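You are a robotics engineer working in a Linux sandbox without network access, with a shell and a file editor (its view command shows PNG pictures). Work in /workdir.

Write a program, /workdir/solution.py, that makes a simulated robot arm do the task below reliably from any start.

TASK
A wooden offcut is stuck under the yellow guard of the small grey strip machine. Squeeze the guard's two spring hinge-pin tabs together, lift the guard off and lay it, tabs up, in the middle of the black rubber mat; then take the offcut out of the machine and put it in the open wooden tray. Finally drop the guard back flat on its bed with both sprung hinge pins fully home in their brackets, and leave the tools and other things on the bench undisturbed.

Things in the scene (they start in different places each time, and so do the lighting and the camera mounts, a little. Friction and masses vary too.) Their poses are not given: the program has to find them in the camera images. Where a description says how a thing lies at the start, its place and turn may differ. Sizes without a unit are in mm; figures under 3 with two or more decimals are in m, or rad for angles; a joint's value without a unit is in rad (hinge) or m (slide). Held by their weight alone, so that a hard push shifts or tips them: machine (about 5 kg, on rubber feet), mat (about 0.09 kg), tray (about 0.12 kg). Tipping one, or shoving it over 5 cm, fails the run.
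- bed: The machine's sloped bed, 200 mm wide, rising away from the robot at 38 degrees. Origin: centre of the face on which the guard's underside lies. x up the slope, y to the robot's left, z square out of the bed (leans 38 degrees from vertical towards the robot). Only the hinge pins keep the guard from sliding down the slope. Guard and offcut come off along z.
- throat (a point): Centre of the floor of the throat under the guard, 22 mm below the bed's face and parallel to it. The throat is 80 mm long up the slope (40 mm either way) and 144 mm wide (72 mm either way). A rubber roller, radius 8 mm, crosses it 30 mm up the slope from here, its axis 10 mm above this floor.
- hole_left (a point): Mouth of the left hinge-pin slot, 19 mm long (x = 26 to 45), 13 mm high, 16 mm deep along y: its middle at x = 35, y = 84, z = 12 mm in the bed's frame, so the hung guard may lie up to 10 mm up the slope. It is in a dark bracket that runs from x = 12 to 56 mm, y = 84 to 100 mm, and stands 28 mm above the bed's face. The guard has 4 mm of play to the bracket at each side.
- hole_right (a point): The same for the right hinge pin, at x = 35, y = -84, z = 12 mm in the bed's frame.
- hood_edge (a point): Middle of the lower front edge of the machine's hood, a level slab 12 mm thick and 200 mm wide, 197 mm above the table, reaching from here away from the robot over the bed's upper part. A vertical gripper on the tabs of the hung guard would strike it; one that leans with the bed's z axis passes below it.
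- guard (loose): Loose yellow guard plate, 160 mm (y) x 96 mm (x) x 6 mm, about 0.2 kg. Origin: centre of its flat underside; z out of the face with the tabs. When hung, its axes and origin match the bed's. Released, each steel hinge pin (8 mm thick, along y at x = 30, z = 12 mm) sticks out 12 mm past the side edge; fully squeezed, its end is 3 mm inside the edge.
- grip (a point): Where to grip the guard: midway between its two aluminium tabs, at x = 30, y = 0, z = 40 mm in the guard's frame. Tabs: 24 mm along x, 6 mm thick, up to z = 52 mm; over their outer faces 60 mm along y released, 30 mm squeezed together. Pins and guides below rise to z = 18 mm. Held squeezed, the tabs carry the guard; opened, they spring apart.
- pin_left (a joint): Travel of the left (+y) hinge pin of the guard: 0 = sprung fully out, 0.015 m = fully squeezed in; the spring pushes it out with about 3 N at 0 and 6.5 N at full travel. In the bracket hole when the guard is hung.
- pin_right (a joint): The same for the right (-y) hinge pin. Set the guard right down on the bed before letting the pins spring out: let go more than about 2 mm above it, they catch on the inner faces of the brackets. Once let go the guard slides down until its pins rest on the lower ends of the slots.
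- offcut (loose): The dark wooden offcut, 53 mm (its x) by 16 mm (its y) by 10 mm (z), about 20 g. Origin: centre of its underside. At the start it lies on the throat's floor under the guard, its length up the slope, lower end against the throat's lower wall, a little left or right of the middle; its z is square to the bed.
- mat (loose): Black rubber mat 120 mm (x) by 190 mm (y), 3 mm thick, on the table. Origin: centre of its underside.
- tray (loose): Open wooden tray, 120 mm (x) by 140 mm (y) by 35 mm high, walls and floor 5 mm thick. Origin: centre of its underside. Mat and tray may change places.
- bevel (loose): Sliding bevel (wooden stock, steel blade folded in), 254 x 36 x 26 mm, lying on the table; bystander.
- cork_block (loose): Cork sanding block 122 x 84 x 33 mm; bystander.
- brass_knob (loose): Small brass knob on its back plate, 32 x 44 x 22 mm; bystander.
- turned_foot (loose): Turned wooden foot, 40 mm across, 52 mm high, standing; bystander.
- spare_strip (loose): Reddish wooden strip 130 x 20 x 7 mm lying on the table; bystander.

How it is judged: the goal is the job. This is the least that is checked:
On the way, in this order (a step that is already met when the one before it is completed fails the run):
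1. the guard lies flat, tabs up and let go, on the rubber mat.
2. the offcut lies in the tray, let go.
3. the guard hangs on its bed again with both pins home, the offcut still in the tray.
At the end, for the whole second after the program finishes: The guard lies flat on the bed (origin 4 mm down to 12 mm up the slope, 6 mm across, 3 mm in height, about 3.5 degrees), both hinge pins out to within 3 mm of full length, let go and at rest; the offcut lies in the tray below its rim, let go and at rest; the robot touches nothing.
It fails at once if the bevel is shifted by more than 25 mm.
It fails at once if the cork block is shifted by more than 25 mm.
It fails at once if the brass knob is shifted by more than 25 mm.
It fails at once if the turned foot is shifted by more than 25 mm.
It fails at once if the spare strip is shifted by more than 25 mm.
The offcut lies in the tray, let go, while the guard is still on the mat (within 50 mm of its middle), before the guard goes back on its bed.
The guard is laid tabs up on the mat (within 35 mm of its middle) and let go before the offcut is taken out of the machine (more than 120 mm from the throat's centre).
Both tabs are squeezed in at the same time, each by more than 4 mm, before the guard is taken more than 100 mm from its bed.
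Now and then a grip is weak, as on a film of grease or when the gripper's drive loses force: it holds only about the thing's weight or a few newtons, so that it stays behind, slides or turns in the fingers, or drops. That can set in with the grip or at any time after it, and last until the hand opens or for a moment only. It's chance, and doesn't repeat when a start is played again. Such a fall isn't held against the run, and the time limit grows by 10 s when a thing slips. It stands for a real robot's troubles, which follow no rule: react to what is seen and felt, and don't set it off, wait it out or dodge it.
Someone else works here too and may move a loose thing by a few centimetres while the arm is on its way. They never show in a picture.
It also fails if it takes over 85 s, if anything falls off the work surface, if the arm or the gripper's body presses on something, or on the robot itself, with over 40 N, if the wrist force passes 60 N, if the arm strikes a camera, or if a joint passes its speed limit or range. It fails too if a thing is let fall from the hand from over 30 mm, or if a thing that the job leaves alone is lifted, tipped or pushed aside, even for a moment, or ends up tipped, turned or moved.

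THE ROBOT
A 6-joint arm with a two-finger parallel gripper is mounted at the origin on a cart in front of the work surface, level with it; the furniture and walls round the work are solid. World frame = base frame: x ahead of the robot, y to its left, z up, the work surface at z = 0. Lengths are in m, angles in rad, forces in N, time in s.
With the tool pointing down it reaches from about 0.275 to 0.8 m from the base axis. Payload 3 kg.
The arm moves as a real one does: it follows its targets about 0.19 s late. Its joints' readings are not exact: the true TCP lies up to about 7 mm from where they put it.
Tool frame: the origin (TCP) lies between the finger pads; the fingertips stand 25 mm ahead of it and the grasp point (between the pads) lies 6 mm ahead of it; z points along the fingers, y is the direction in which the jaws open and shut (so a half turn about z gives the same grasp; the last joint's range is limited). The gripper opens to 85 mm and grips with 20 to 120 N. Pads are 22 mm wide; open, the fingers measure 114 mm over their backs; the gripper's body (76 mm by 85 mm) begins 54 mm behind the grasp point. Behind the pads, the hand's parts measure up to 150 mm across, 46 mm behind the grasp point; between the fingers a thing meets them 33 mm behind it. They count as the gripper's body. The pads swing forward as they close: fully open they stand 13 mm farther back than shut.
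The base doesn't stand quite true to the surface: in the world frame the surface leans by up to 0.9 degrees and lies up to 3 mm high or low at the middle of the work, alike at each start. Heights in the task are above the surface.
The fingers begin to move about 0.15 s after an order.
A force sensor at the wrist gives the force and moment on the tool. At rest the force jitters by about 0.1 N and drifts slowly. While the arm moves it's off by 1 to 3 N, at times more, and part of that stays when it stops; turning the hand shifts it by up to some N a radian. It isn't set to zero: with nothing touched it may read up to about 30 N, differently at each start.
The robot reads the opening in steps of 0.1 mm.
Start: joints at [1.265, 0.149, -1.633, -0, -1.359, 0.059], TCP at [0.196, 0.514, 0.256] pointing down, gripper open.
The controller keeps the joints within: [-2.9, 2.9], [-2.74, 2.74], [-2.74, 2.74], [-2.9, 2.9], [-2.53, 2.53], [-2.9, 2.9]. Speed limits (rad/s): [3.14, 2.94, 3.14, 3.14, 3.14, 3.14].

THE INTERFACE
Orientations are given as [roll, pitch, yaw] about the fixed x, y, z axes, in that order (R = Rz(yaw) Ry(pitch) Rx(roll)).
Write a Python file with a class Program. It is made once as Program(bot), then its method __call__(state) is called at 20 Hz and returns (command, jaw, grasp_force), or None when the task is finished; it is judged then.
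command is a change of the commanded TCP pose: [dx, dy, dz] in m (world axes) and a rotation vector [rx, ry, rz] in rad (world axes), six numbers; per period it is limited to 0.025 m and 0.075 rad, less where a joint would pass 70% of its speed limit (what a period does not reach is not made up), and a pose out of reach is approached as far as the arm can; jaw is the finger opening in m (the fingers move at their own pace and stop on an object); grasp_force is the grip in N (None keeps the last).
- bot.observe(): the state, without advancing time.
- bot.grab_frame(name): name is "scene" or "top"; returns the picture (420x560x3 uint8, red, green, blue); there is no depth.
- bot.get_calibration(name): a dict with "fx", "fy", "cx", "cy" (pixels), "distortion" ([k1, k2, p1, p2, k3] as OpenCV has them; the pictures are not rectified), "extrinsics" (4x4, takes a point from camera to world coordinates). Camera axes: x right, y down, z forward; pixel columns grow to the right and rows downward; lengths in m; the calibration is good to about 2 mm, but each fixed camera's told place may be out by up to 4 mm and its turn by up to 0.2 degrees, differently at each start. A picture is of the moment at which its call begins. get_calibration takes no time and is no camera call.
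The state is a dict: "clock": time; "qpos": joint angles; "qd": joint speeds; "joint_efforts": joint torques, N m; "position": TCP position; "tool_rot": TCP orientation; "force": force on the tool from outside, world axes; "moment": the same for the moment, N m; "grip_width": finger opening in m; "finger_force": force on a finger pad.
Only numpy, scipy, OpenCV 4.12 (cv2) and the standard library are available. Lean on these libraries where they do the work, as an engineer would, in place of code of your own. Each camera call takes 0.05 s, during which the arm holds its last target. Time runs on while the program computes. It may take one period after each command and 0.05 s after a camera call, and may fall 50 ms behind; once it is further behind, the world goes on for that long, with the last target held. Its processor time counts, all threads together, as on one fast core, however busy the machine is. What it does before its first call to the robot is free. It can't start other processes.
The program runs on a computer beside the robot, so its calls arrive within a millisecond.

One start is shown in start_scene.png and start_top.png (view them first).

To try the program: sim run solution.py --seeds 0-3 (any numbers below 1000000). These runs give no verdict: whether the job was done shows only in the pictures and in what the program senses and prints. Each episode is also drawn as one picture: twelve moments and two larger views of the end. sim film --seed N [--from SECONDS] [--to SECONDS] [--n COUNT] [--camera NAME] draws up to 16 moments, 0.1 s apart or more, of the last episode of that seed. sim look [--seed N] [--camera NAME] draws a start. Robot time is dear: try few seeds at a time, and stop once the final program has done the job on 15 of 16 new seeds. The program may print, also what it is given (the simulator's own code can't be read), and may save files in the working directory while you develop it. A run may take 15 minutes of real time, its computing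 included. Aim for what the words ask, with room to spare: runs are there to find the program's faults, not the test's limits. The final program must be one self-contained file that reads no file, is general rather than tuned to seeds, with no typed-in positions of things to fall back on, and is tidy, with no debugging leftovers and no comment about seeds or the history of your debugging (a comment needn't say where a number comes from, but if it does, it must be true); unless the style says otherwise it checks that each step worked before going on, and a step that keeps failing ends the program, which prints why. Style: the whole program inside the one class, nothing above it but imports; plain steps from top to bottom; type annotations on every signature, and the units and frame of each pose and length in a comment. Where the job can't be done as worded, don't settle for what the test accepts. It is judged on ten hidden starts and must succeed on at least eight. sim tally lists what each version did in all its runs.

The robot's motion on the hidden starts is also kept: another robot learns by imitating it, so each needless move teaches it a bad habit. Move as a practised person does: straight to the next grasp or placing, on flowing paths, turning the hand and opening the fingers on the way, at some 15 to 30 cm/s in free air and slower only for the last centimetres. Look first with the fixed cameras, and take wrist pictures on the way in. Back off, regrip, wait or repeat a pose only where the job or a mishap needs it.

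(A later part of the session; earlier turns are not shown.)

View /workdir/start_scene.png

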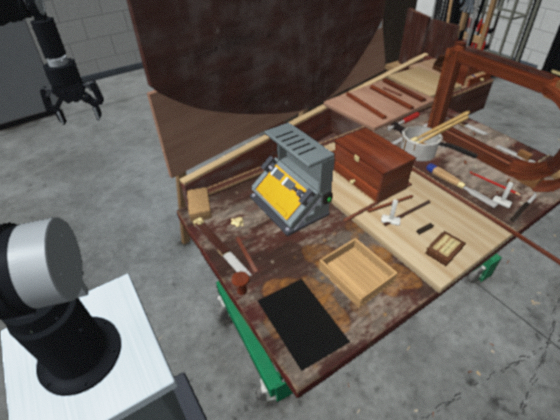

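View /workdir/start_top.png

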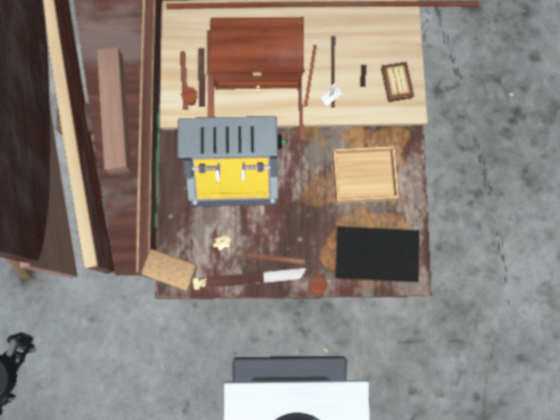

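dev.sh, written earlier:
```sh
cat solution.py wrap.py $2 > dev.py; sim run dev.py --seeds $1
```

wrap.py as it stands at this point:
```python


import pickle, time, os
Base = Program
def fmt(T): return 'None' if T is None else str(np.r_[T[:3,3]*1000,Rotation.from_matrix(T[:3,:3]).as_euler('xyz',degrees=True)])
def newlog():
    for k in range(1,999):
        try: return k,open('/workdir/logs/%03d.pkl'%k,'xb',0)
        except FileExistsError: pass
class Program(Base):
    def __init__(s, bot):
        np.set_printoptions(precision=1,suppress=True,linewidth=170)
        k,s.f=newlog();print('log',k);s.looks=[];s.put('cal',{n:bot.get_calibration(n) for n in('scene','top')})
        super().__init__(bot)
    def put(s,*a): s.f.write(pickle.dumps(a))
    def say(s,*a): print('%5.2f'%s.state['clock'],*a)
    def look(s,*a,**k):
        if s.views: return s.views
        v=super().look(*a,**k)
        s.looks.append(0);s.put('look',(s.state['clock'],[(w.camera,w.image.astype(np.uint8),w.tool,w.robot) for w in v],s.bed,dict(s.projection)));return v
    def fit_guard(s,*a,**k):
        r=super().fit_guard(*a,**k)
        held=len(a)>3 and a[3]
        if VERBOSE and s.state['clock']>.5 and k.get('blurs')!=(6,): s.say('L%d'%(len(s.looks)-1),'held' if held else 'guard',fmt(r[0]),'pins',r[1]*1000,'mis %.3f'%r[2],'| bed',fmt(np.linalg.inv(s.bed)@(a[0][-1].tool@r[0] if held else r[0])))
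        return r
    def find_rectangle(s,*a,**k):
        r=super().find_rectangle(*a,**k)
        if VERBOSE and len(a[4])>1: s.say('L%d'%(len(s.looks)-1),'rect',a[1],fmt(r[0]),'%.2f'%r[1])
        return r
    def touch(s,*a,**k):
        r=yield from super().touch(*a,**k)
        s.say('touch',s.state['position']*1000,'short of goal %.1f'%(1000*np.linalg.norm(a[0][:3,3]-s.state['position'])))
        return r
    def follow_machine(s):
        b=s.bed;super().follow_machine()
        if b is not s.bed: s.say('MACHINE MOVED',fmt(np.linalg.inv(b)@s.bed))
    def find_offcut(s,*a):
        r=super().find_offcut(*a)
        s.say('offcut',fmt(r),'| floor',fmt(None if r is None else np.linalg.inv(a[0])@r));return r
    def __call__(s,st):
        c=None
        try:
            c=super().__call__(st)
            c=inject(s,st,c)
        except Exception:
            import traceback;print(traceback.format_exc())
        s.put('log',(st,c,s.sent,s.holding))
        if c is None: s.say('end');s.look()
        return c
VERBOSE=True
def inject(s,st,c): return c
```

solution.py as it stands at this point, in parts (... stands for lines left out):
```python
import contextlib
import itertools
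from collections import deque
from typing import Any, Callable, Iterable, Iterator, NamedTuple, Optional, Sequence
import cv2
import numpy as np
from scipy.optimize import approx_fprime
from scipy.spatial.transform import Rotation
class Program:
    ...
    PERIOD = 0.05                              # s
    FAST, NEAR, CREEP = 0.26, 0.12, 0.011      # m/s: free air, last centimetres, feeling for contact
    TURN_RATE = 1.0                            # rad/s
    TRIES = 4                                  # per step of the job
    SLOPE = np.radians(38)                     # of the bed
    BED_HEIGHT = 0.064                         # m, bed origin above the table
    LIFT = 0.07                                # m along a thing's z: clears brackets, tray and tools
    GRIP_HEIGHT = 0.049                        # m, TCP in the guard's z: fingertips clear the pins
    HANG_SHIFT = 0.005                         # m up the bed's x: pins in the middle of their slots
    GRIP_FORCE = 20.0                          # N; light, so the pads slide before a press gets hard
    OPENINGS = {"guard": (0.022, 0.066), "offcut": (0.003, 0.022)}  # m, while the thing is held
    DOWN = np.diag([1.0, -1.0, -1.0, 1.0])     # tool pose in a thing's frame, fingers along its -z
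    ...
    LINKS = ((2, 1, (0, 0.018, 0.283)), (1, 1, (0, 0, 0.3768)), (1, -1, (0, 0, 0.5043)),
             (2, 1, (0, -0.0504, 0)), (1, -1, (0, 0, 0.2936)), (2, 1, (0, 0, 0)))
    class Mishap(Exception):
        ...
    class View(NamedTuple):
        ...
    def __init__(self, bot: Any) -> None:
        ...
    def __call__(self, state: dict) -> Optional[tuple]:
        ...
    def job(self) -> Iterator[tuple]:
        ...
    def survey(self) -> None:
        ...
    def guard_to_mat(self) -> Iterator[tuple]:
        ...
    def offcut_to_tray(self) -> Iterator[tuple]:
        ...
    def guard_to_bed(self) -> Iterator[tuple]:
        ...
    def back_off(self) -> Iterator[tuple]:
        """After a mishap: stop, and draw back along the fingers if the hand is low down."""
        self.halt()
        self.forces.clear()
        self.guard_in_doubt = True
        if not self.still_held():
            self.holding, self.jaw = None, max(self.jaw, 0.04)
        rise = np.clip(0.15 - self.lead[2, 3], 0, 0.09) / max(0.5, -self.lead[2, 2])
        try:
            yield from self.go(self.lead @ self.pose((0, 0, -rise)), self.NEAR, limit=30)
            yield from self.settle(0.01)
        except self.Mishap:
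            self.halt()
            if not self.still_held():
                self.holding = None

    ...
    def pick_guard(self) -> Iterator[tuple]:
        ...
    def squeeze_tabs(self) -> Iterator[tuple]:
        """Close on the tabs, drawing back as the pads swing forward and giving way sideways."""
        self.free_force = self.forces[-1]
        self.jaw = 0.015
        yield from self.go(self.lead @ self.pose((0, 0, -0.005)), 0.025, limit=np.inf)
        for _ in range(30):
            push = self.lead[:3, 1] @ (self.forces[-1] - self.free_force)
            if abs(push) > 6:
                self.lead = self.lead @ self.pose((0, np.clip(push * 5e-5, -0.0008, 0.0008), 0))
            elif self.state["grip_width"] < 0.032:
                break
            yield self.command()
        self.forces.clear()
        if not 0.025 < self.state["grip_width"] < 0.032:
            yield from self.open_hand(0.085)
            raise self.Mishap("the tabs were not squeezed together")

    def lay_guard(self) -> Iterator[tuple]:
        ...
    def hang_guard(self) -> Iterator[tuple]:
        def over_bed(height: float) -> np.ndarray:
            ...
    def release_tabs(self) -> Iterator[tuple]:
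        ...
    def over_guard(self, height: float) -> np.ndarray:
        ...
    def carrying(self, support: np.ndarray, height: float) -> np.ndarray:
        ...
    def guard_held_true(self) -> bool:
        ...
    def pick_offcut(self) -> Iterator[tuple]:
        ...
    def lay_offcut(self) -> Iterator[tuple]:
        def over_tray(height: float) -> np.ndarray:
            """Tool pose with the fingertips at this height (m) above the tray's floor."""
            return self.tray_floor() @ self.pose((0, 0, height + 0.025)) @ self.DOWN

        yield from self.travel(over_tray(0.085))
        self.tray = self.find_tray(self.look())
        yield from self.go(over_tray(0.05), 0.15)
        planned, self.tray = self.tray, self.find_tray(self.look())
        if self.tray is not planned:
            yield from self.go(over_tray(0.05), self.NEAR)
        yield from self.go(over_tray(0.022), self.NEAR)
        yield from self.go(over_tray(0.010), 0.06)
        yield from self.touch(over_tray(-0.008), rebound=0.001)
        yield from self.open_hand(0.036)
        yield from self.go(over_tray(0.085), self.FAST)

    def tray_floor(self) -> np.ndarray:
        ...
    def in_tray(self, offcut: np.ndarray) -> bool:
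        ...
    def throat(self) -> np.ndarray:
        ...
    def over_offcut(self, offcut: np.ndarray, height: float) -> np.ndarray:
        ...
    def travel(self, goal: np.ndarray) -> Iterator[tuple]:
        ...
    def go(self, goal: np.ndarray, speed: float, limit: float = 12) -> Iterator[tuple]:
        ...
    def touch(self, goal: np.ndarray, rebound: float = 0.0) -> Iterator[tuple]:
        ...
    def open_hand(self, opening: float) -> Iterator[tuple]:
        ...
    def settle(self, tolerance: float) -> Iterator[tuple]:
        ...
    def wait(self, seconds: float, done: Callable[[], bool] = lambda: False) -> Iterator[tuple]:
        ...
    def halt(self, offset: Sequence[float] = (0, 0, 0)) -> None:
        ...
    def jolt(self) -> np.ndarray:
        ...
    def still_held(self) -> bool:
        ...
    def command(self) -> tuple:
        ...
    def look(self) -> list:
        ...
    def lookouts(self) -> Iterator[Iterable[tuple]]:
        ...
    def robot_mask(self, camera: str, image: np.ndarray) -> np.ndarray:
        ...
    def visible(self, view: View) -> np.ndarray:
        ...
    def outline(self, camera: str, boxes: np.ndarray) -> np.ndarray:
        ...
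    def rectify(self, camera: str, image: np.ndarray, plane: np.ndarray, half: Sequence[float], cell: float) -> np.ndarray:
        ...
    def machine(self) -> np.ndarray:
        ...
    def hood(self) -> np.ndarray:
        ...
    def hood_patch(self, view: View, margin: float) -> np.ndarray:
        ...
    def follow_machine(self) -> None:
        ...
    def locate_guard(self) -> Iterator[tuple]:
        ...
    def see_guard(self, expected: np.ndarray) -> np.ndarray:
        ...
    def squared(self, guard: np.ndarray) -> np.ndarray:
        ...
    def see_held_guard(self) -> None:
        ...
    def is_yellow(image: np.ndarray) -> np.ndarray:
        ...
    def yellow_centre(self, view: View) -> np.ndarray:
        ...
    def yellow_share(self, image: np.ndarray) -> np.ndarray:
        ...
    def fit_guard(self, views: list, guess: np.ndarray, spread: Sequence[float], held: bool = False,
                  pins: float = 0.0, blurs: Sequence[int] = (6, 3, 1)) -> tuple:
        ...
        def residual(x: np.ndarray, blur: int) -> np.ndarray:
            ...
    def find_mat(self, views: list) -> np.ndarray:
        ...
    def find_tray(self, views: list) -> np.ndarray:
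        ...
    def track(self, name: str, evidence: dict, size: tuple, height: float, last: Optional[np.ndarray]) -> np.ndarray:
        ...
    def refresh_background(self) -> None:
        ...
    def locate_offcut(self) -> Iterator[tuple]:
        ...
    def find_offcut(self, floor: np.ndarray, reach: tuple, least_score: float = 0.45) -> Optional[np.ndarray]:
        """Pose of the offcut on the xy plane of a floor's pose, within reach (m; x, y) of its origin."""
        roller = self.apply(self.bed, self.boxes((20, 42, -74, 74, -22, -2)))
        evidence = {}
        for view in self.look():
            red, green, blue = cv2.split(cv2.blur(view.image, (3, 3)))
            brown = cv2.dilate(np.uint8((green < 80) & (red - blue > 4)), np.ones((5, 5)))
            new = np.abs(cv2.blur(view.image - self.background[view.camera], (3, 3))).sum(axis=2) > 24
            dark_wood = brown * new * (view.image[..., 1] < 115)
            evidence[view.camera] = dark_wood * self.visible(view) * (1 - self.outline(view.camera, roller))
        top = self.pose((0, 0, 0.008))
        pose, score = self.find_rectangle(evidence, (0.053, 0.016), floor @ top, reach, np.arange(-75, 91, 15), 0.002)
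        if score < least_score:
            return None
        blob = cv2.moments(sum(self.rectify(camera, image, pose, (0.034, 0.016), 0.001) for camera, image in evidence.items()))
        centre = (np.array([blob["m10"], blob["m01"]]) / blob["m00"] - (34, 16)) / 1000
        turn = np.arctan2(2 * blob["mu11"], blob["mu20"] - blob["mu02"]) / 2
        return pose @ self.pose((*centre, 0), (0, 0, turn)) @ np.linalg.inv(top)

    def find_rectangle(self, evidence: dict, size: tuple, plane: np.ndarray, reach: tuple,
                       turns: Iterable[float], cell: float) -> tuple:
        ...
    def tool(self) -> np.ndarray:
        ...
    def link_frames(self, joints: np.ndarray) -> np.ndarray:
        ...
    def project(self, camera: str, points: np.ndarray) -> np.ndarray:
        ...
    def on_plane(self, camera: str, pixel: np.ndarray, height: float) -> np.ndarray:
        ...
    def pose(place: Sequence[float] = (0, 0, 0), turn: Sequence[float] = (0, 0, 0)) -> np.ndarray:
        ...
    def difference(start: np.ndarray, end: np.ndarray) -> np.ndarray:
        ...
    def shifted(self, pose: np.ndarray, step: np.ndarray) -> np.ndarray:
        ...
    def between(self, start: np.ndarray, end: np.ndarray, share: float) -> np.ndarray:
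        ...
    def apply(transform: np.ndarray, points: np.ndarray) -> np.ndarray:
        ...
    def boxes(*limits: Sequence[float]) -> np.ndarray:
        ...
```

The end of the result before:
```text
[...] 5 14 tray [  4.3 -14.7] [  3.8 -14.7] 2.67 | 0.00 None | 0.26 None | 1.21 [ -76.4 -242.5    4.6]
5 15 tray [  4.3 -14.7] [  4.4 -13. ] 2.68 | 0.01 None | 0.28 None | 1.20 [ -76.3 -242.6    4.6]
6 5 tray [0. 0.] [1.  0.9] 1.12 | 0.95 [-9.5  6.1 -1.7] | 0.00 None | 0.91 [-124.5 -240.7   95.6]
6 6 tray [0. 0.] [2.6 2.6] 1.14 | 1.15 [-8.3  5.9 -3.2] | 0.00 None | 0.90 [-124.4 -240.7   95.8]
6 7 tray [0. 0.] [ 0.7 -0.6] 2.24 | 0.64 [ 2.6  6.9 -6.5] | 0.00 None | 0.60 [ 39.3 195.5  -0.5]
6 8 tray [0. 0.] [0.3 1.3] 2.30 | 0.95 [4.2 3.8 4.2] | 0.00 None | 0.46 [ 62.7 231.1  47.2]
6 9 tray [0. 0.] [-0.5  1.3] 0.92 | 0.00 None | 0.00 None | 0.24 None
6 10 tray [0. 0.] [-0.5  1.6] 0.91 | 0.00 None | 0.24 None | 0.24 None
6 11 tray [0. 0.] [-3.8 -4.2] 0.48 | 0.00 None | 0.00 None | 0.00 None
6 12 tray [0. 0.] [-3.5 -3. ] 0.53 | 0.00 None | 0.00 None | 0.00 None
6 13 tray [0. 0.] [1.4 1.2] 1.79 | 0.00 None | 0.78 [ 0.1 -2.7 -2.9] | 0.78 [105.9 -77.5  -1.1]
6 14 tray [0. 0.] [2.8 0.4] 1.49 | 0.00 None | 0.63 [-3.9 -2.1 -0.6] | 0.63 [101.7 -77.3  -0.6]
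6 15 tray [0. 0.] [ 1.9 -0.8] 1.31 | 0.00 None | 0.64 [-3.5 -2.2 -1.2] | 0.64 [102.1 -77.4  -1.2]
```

```bash
cd /workdir; cat > ed.py <<'E'
class Ed:
    def __init__(s,f='solution.py'): s.f=f;s.s=open(f).read()
    def rep(s,a,b):
        assert s.s.count(a)==1,(s.s.count(a),a); s.s=s.s.replace(a,b)
    def cut(s,a,b,new):
        i=s.s.index(a);j=s.s.index(b,i);s.s=s.s[:i]+new+s.s[j:]
    def save(s): open(s.f,'w').write(s.s)
E
python3 - <<'E'
from ed import Ed
e=Ed()
e.rep("""        yield from self.go(over_tray(0.010), 0.06)
        yield from self.touch(over_tray(-0.008), rebound=0.001)
""","""        yield from self.go(over_tray(0.008), 0.05)
        if (yield from self.touch(over_tray(0.004), rebound=0.004)):
            yield from self.wait(0.25)  # fingers that open on the floor would drag the tray
""")
e.rep("""then stop rebound (m) short of the contact.\"\"\"""","""stop rebound (m) short of it; return whether it touched.\"\"\"""")
e.rep("""                self.forces.clear()
                return
""","""                self.forces.clear()
                return True
        return False
""")
e.rep("""        return pose @ self.pose((*centre, 0), (0, 0, turn)) @ np.linalg.inv(top)
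""","""        pose = pose @ self.pose((*centre, 0), (0, 0, turn)) @ np.linalg.inv(top)
        if pose[:3, 0] @ floor[:3, 0] > np.cos(0.14):  # a smaller turn than this cannot be told from none
            pose[:3, :3] = floor[:3, :3]
        return pose
""")
e.save()
e=Ed('wrap.py');e.rep("s.say('touch',s.state","s.say('touch',r,s.state");e.save()
E
sh dev.sh 3-6 | grep -v "rect (0.053\|drawn" | cut -c1-170
```

```text
seed 3: ran (26.96 s, 0.06 s of it while the program computed)
  peaks (forces smoothed over 0.04 s; joint_speed as a share of its limit): {'wrist_N': 38.75, 'joint_speed': 0.48}; upsets: ['mat was moved 25 mm at 4.6 s']
  printed:
    log 9
     0.05 L0 rect (0.12, 0.19) [ 440. -189.    3.    0.    0.    0.] 1.22
     0.05 L0 rect (0.12, 0.14) [605. -75.  35.   0.   0.   0.] 1.23
     2.16 MACHINE MOVED [-0.8  0.   0.6  0.  -0.   0.1]
     2.16 L1 guard [533.6 184.4  64.   -1.4 -40.3   2.6] pins [ 0.1 -0.2] mis 0.008 | bed [ 0.9 -0.2 -0.7 -0.9 -2.3  0.6]
     3.46 L2 held [-30.8   1.5  51.6 180.    1.6   0. ] pins [15. 15.] mis 0.014 | bed [ 1.2 -1.8 -0.6  0.1 -1.7  0.6]
     5.36 L3 held [-32.3   0.9  51.1 180.    0.3   0. ] pins [15. 15.] mis 0.003 | bed [ -52.5 -298.5   85.6   -0.8   30.5   -1.1]
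     5.36 L3 rect (0.12, 0.19) [ 428. -168.    3.    0.    0.    0.] 1.06
     5.76 L4 held [ -32.4    0.7   51.1 -180.     1.     0. ] pins [15. 15.] mis 0.003 | bed [ -74.  -352.9   80.5   -1.1   36.2   -2.2]
     5.76 L4 rect (0.12, 0.19) [ 428. -165.    3.    0.    0.    0.] 0.68
     7.26 touch True [ 460.6 -167.1   53.1] short of goal 10.9
     7.31 L5 held [ -32.3    1.7   49.5 -180.     0.9    0. ] pins [15. 15.] mis 0.004 | bed [-128.3 -349.7   23.5   -1.5   37.    -2.4]
     8.46 offcut [529.4 190.2  33.8  -0.  -38.    1.9] | floor [-7.3  5.7  0.  -0.   0.   0. ]
     9.86 L7 rect (0.12, 0.19) [ 428. -165.    3.    0.    0.    0.] 0.65
     9.86 L7 guard [ 427.6 -169.7    7.1   -0.1   -0.4   -0.4] pins [ 0.4 -0.2] mis 0.004 | bed [-126.8 -350.6   26.8   -1.8   37.6   -2.9]
    10.21 offcut [539.9 188.3  42.   -0.  -38.    1.9] | floor [13.2 -2.2  0.  -0.   0.   0. ]
    11.96 touch True [521.5 191.6  55.1] short of goal 9.0
    14.31 L9 rect (0.12, 0.14) [605. -72.  35.   0.   0.   5.] 0.94
    14.61 L10 rect (0.12, 0.14) [605. -72.  35.   0.   0.   5.] 0.90
    15.91 touch False [605.2 -74.8  34.9] short of goal 1.0
    16.71 offcut None | floor None
    offcut_to_tray, try 1: the offcut is not seen in the tray.
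    17.46 L12 rect (0.12, 0.14) [605. -75.  35.   0.   0.   5.] 0.98
    17.46 offcut [604.5 -78.9   5.    0.    0.    0. ] | floor [-0.5 -3.9  0.   0.   0.   0. ]
    17.46 L12 guard [ 427.6 -170.1    7.5   -0.1   -0.6   -0.5] pins [0.3 0.1] mis 0.003 | bed [-126.6 -351.    27.2   -1.9   37.4   -3. ]
    18.41 L13 guard [ 427.4 -170.3    7.6   -0.2   -0.7   -0.5] pins [ 0.2 -0.1] mis 0.003 | bed [-126.6 -351.1   27.4   -2.1   37.2   -3. ]
    20.11 L14 held [ -29.9    2.5   53.1 -180.     1.2    0. ] pins [15. 15.] mis 0.003 | bed [-127.4 -351.2   25.6   -1.9   36.6   -3.2]
    22.41 L15 held [-28.8   1.4  56.8 180.   -1.    0. ] pins [15. 15.] mis 0.013 | bed [10.6  0.5 49.5 -0.   0.6 -0.1]
    23.76 touch True [525.  186.  129.5] short of goal 7.4
    23.81 L16 held [-28.2   1.3  57.  180.    2.3   0. ] pins [15. 15.] mis 0.013 | bed [ 6.6  0.4 -1.  -0.  -2.4  0. ]
    25.36 L17 guard [533.6 184.9  63.7  -1.1 -39.8   2.5] pins [ 0.  -0.4] mis 0.009 | bed [ 0.7  0.3 -0.9 -0.7 -1.8  0.4]
    25.36 L17 guard [533.3 185.   63.5  -0.6 -38.8   2.3] pins [-0.1 -0.3] mis 0.008 | bed [ 0.4  0.5 -0.9 -0.4 -0.8  0.3]
    Done: the offcut is in the tray and the guard hangs with both pins home.
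    25.56 end
seed 4: ran (26.25 s)
  peaks (forces smoothed over 0.04 s; joint_speed as a share of its limit): {'wrist_N': 34.76, 'joint_speed': 0.46}
  printed:
    log 7
     0.05 L0 rect (0.12, 0.19) [ 413. -195.    3.    0.    0.    0.] 1.25
     0.05 L0 rect (0.12, 0.14) [ 599. -147.   35.    0.    0.    5.] 1.31
     2.25 L1 guard [586.4 171.5  63.7  -1.4 -40.   -3.3] pins [ 0.1 -0.2] mis 0.008 | bed [-0.1 -0.1 -0.2 -0.9 -2.   0.6]
     3.55 L2 held [-30.9  -2.3  51.2 180.    2.1   0. ] pins [15. 15.] mis 0.009 | bed [ 0.5  2.5  0.1  0.1 -2.3  0.7]
     5.50 L3 held [ -32.9   -1.8   52.3 -180.     1.6    0. ] pins [15. 15.] mis 0.004 | bed [ -83.1 -307.7  106.5    2.5   29.4    4.7]
     5.50 L3 rect (0.12, 0.19) [ 416. -198.    3.    0.    0.    0.] 1.12
     5.85 L4 held [ -33.6   -1.2   51.7 -180.     1.     0. ] pins [15. 15.] mis 0.004 | bed [-102.  -363.2  106.2    3.4   35.5    5.2]
     5.85 L4 rect (0.12, 0.19) [ 416. -195.    3.    0.    0.    5.] 0.66
     7.25 touch True [ 447.  -196.    54.9] short of goal 12.2
     7.30 L5 held [ -34.    -0.4   50.6 -180.     0.     0. ] pins [15. 15.] mis 0.005 | bed [-152.4 -378.6   43.2    3.2   37.8    5.2]
     8.45 offcut [588.1 162.   37.9  -0.  -38.   -4.1] | floor [-0.7 -9.5  0.   0.   0.   0. ]
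     9.90 L7 rect (0.12, 0.19) [ 413. -195.    3.    0.    0.    0.] 0.68
     9.90 L7 guard [ 413.1 -193.8    3.7    0.8   -0.6   -0.1] pins [ 0.  -0.2] mis 0.007 | bed [-152.8 -376.8   42.9    3.9   37.3    5. ]
    10.25 offcut [599.3 158.6  46.9  10.1 -36.8 -20.7] | floor [ 14.6  -2.6   0.    0.    0.  -13.2]
    12.10 touch True [580.8 160.4  58.2] short of goal 7.7
    14.40 L9 rect (0.12, 0.14) [ 602.3 -149.7   35.     0.     0.    10. ] 1.19
    14.70 L10 rect (0.12, 0.14) [ 602.  -146.7   35.     0.     0.    10. ] 1.07
    16.00 touch False [ 599.2 -146.8   34.9] short of goal 0.9
    16.80 offcut [ 582.1 -148.7    5.     0.     0.     5. ] | floor [-17.   -0.2   0.    0.    0.    0. ]
    17.50 L12 guard [ 413.2 -195.4    6.     0.2   -1.3   -0.3] pins [ 0.2 -0.1] mis 0.004 | bed [-151.3 -378.4   44.6    3.1   36.6    4.7]
    19.25 L13 held [ -30.4   -0.5   52.  -180.     1.3    0. ] pins [15. 15.] mis 0.004 | bed [-152.  -380.    44.1    2.9   36.5    4.6]
    21.70 L14 held [-28.6  -2.3  53.4 180.   -0.8   0. ] pins [15. 15.] mis 0.015 | bed [ 9.   0.6 51.7 -0.1  0.6 -0. ]
    23.10 touch True [580.7 170.  126.7] short of goal 7.4
    23.15 L15 held [-27.9  -2.6  53.3 180.    1.8   0. ] pins [15. 15.] mis 0.013 | bed [ 6.7  0.6 -0.6 -0.  -1.9  0. ]
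    24.65 L16 guard [586.4 172.3  63.6  -1.  -39.4  -3.5] pins [ 0.2 -0.2] mis 0.009 | bed [-0.3  0.7 -0.3 -0.6 -1.4  0.4]
    24.65 L16 guard [586.2 172.4  63.4  -0.9 -38.6  -3.5] pins [ 0.3 -0.4] mis 0.010 | bed [-0.6  0.8 -0.3 -0.6 -0.6  0.4]
    Done: the offcut is in the tray and the guard hangs with both pins home.
    24.85 end
seed 5: ran (26.7 s)
  peaks (forces smoothed over 0.04 s; joint_speed as a share of its limit): {'wrist_N': 35.44, 'joint_speed': 0.55}
  printed:
    log 10
     0.05 L0 rect (0.12, 0.19) [ 632. -165.    3.    0.    0.   10.] 1.24
     0.05 L0 rect (0.12, 0.14) [ 479. -219.   35.    0.    0.    0.] 1.34
     2.25 MACHINE MOVED [-0.8 -0.   0.6 -0.  -0.  -0. ]
     2.25 L1 guard [525.1 126.   64.6  -0.6 -39.4  -4.5] pins [-0.2  0.2] mis 0.009 | bed [ 1.1 -0.3 -0.1 -0.4 -1.4  0.2]
     3.55 L2 held [-31.   -1.   52.1 180.    1.3   0. ] pins [15. 15.] mis 0.011 | bed [ 1.3  0.5 -0.3  0.1 -1.4  0.3]
     5.75 L3 held [ -32.7    0.9   49.1 -180.     2.1    0. ] pins [15. 15.] mis 0.009 | bed [  80.8 -256.   -12.6    8.8   28.7   14.8]
     5.75 L3 rect (0.12, 0.19) [ 629.  -165.5    3.     0.     0.    10. ] 0.66
     6.10 L4 held [ -33.6    0.6   48.8 -180.     2.2    0. ] pins [15. 15.] mis 0.017 | bed [ 114.3 -271.9  -55.5   11.    32.9   17.7]
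     6.10 L4 rect (0.12, 0.19) [ 632. -165.    3.    0.    0.   10.] 0.85
     7.60 touch True [ 665.3 -158.4   51.3] short of goal 11.5
     7.65 L5 held [ -34.4    1.2   46.6 -180.     2.9    0. ] pins [15. 15.] mis 0.007 | bed [  67.2 -281.9 -127.9   10.9   33.5   17.9]
     8.80 offcut [524.7 109.8  37.5  -0.  -38.   -4.8] | floor [ -1.4 -16.5   0.    0.    0.   -0. ]
    10.55 L7 rect (0.12, 0.19) [ 632. -165.    3.    0.    0.   10.] 0.64
    10.55 L7 guard [ 632.1 -164.5    4.2    0.1   -2.4    9.7] pins [ 0.1 -0.6] mis 0.007 | bed [  67.2 -280.7 -128.4   10.8   34.2   17.6]
    10.90 offcut [536.2 108.2  46.6   8.4 -37.2 -18.6] | floor [ 14.8  -0.7   0.    0.    0.  -10.9]
    12.60 touch True [516.5 109.7  59.2] short of goal 9.5
    14.90 L9 rect (0.12, 0.14) [ 482. -219.   35.    0.    0.    0.] 1.24
    15.20 L10 rect (0.12, 0.14) [ 479. -219.   35.    0.    0.    0.] 1.07
    16.50 touch False [ 479.1 -218.8   34.9] short of goal 0.9
    17.30 offcut [ 464.  -219.9    5.     0.     0.     0. ] | floor [-15.   -0.9   0.    0.    0.    0. ]
    18.10 L12 guard [ 631.4 -166.2    6.1    0.3   -2.5    9.8] pins [ 0.  -0.5] mis 0.006 | bed [  68.  -282.4 -126.5   11.1   34.1   17.7]
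    19.35 L13 held [ -29.9    0.4   52.7 -180.     2.7    0. ] pins [15. 15.] mis 0.008 | bed [  67.7 -283.3 -128.7   10.8   33.8   17.7]
    22.05 L14 held [-28.1  -1.7  58.6 180.   -1.4   0. ] pins [15. 15.] mis 0.015 | bed [ 8.3  0.3 46.  -0.1  1.3  0.2]
    23.50 touch True [515.4 125.7 129.9] short of goal 6.7
    23.55 L15 held [-27.1  -1.8  58.3 180.    1.4   0. ] pins [15. 15.] mis 0.014 | bed [ 6.9  0.5 -1.1 -0.  -1.5  0. ]
    25.10 L16 guard [525.2 126.4  64.4  -0.7 -39.2  -4.5] pins [-0.2  0.2] mis 0.010 | bed [ 1.   0.1 -0.3 -0.5 -1.2  0.3]
    25.10 L16 guard [525.  126.4  64.1  -0.5 -38.5  -4.5] pins [-0.4  0.3] mis 0.008 | bed [ 0.6  0.1 -0.4 -0.3 -0.5  0.2]
    Done: the offcut is in the tray and the guard hangs with both pins home.
    25.30 end
seed 6: ran (26.65 s)
  peaks (forces smoothed over 0.04 s; joint_speed as a share of its limit): {'wrist_N': 37.4, 'joint_speed': 0.38}
  printed:
    log 8
     0.05 L0 rect (0.12, 0.19) [ 440. -195.    3.    0.    0.   -5.] 1.24
     0.05 L0 rect (0.12, 0.14) [ 593. -144.   35.    0.    0.   -5.] 1.32
     2.25 MACHINE MOVED [-0.9 -0.   0.7  0.  -0.   0.1]
     2.25 L1 guard [553.6 164.8  64.   -0.6 -40.2   7.9] pins [ 0.4 -0.2] mis 0.008 | bed [ 1.1  0.4 -0.8 -0.5 -2.2  0.1]
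     3.55 L2 held [-30.9  -2.9  51.8 180.    1.7   0. ] pins [15. 15.] mis 0.009 | bed [ 1.5  3.3 -0.6  0.1 -1.8  0.2]
     5.40 L3 held [ -33.8   -1.    50.  -180.     1.1   -0. ] pins [15. 15.] mis 0.004 | bed [ -87.7 -272.2  114.1   -6.3   28.7  -11.6]
     5.40 L3 rect (0.12, 0.19) [ 437.  -194.7    3.     0.     0.    -5. ] 1.16
     5.75 L4 held [ -33.9   -0.2   49.3 -180.     2.5    0. ] pins [15. 15.] mis 0.004 | bed [-109.3 -329.1  115.1   -8.7   33.1  -14.7]
     5.75 L4 rect (0.12, 0.19) [ 437.  -194.7    3.     0.     0.    -5. ] 0.71
     7.15 touch True [ 474.  -197.9   52.3] short of goal 12.1
     7.20 L5 held [ -34.     0.3   48.4 -180.     1.5   -0. ] pins [15. 15.] mis 0.005 | bed [-162.7 -341.3   50.8   -9.6   35.4  -15.7]
     8.35 offcut [552.4 161.3  35.8  -0.  -38.    7.7] | floor [-4.1 -3.  -0.  -0.   0.   0. ]
     9.75 L7 rect (0.12, 0.19) [ 437.  -194.7    3.     0.     0.    -5. ] 0.70
     9.75 L7 guard [ 442.2 -193.     0.7    1.4   -1.6   -5.1] pins [-0.3 -0. ] mis 0.004 | bed [-162.8 -339.2   46.9   -8.2   35.4  -15.7]
    10.10 offcut None | floor None
    11.75 touch True [544.4 157.5  57.9] short of goal 10.0
    14.00 L9 rect (0.12, 0.14) [ 589.7 -146.7   35.     0.     0.    -5. ] 1.18
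    14.30 L10 rect (0.12, 0.14) [ 589.7 -146.7   35.     0.     0.    -5. ] 1.12
    15.60 touch False [ 593.1 -143.8   34.9] short of goal 0.9
    16.40 offcut None | floor None
    offcut_to_tray, try 1: the offcut is not seen in the tray.
    17.15 L12 rect (0.12, 0.14) [ 589.7 -146.7   35.     0.     0.    -5. ] 1.13
    17.15 offcut [ 589.9 -144.7    5.     0.     0.    -5. ] | floor [-3.1 -1.   0.   0.   0.   0. ]
    17.15 L12 guard [ 441.9 -193.4    1.2    1.7   -1.1   -4.8] pins [-0.2  0.4] mis 0.005 | bed [-162.8 -339.6   47.5   -7.8   35.8  -15.5]
    17.95 L13 guard [ 441.5 -194.3    3.     1.1   -2.    -5.1] pins [0.1 0.1] mis 0.004 | bed [-162.  -340.4   49.3   -8.5   34.9  -15.7]
    19.70 L14 held [ -30.9   -0.8   51.8 -180.     1.3    0. ] pins [15. 15.] mis 0.005 | bed [-163.3 -342.1   49.4   -9.8   35.5  -16. ]
    22.05 L15 held [-29.5  -3.1  53.2 180.   -0.9   0. ] pins [15. 15.] mis 0.009 | bed [11.2  1.2 51.8 -0.1  0.6 -0.2]
    23.45 touch True [548.3 160.8 127.1] short of goal 7.3
    23.50 L16 held [-28.9  -3.4  53.2 180.    0.8   0. ] pins [15. 15.] mis 0.010 | bed [ 6.6  0.5 -0.9 -0.  -0.9  0. ]
    25.05 L17 guard [553.5 164.8  64.   -0.6 -39.5   7.9] pins [ 0.1 -0. ] mis 0.009 | bed [ 0.9  0.4 -0.7 -0.5 -1.5  0.2]
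    25.05 L17 guard [553.1 164.8  64.   -0.5 -38.5   7.9] pins [ 0.1 -0. ] mis 0.010 | bed [ 0.6  0.4 -0.4 -0.4 -0.5  0.2]
    Done: the offcut is in the tray and the guard hangs with both pins home.
    25.25 end
4 run
```

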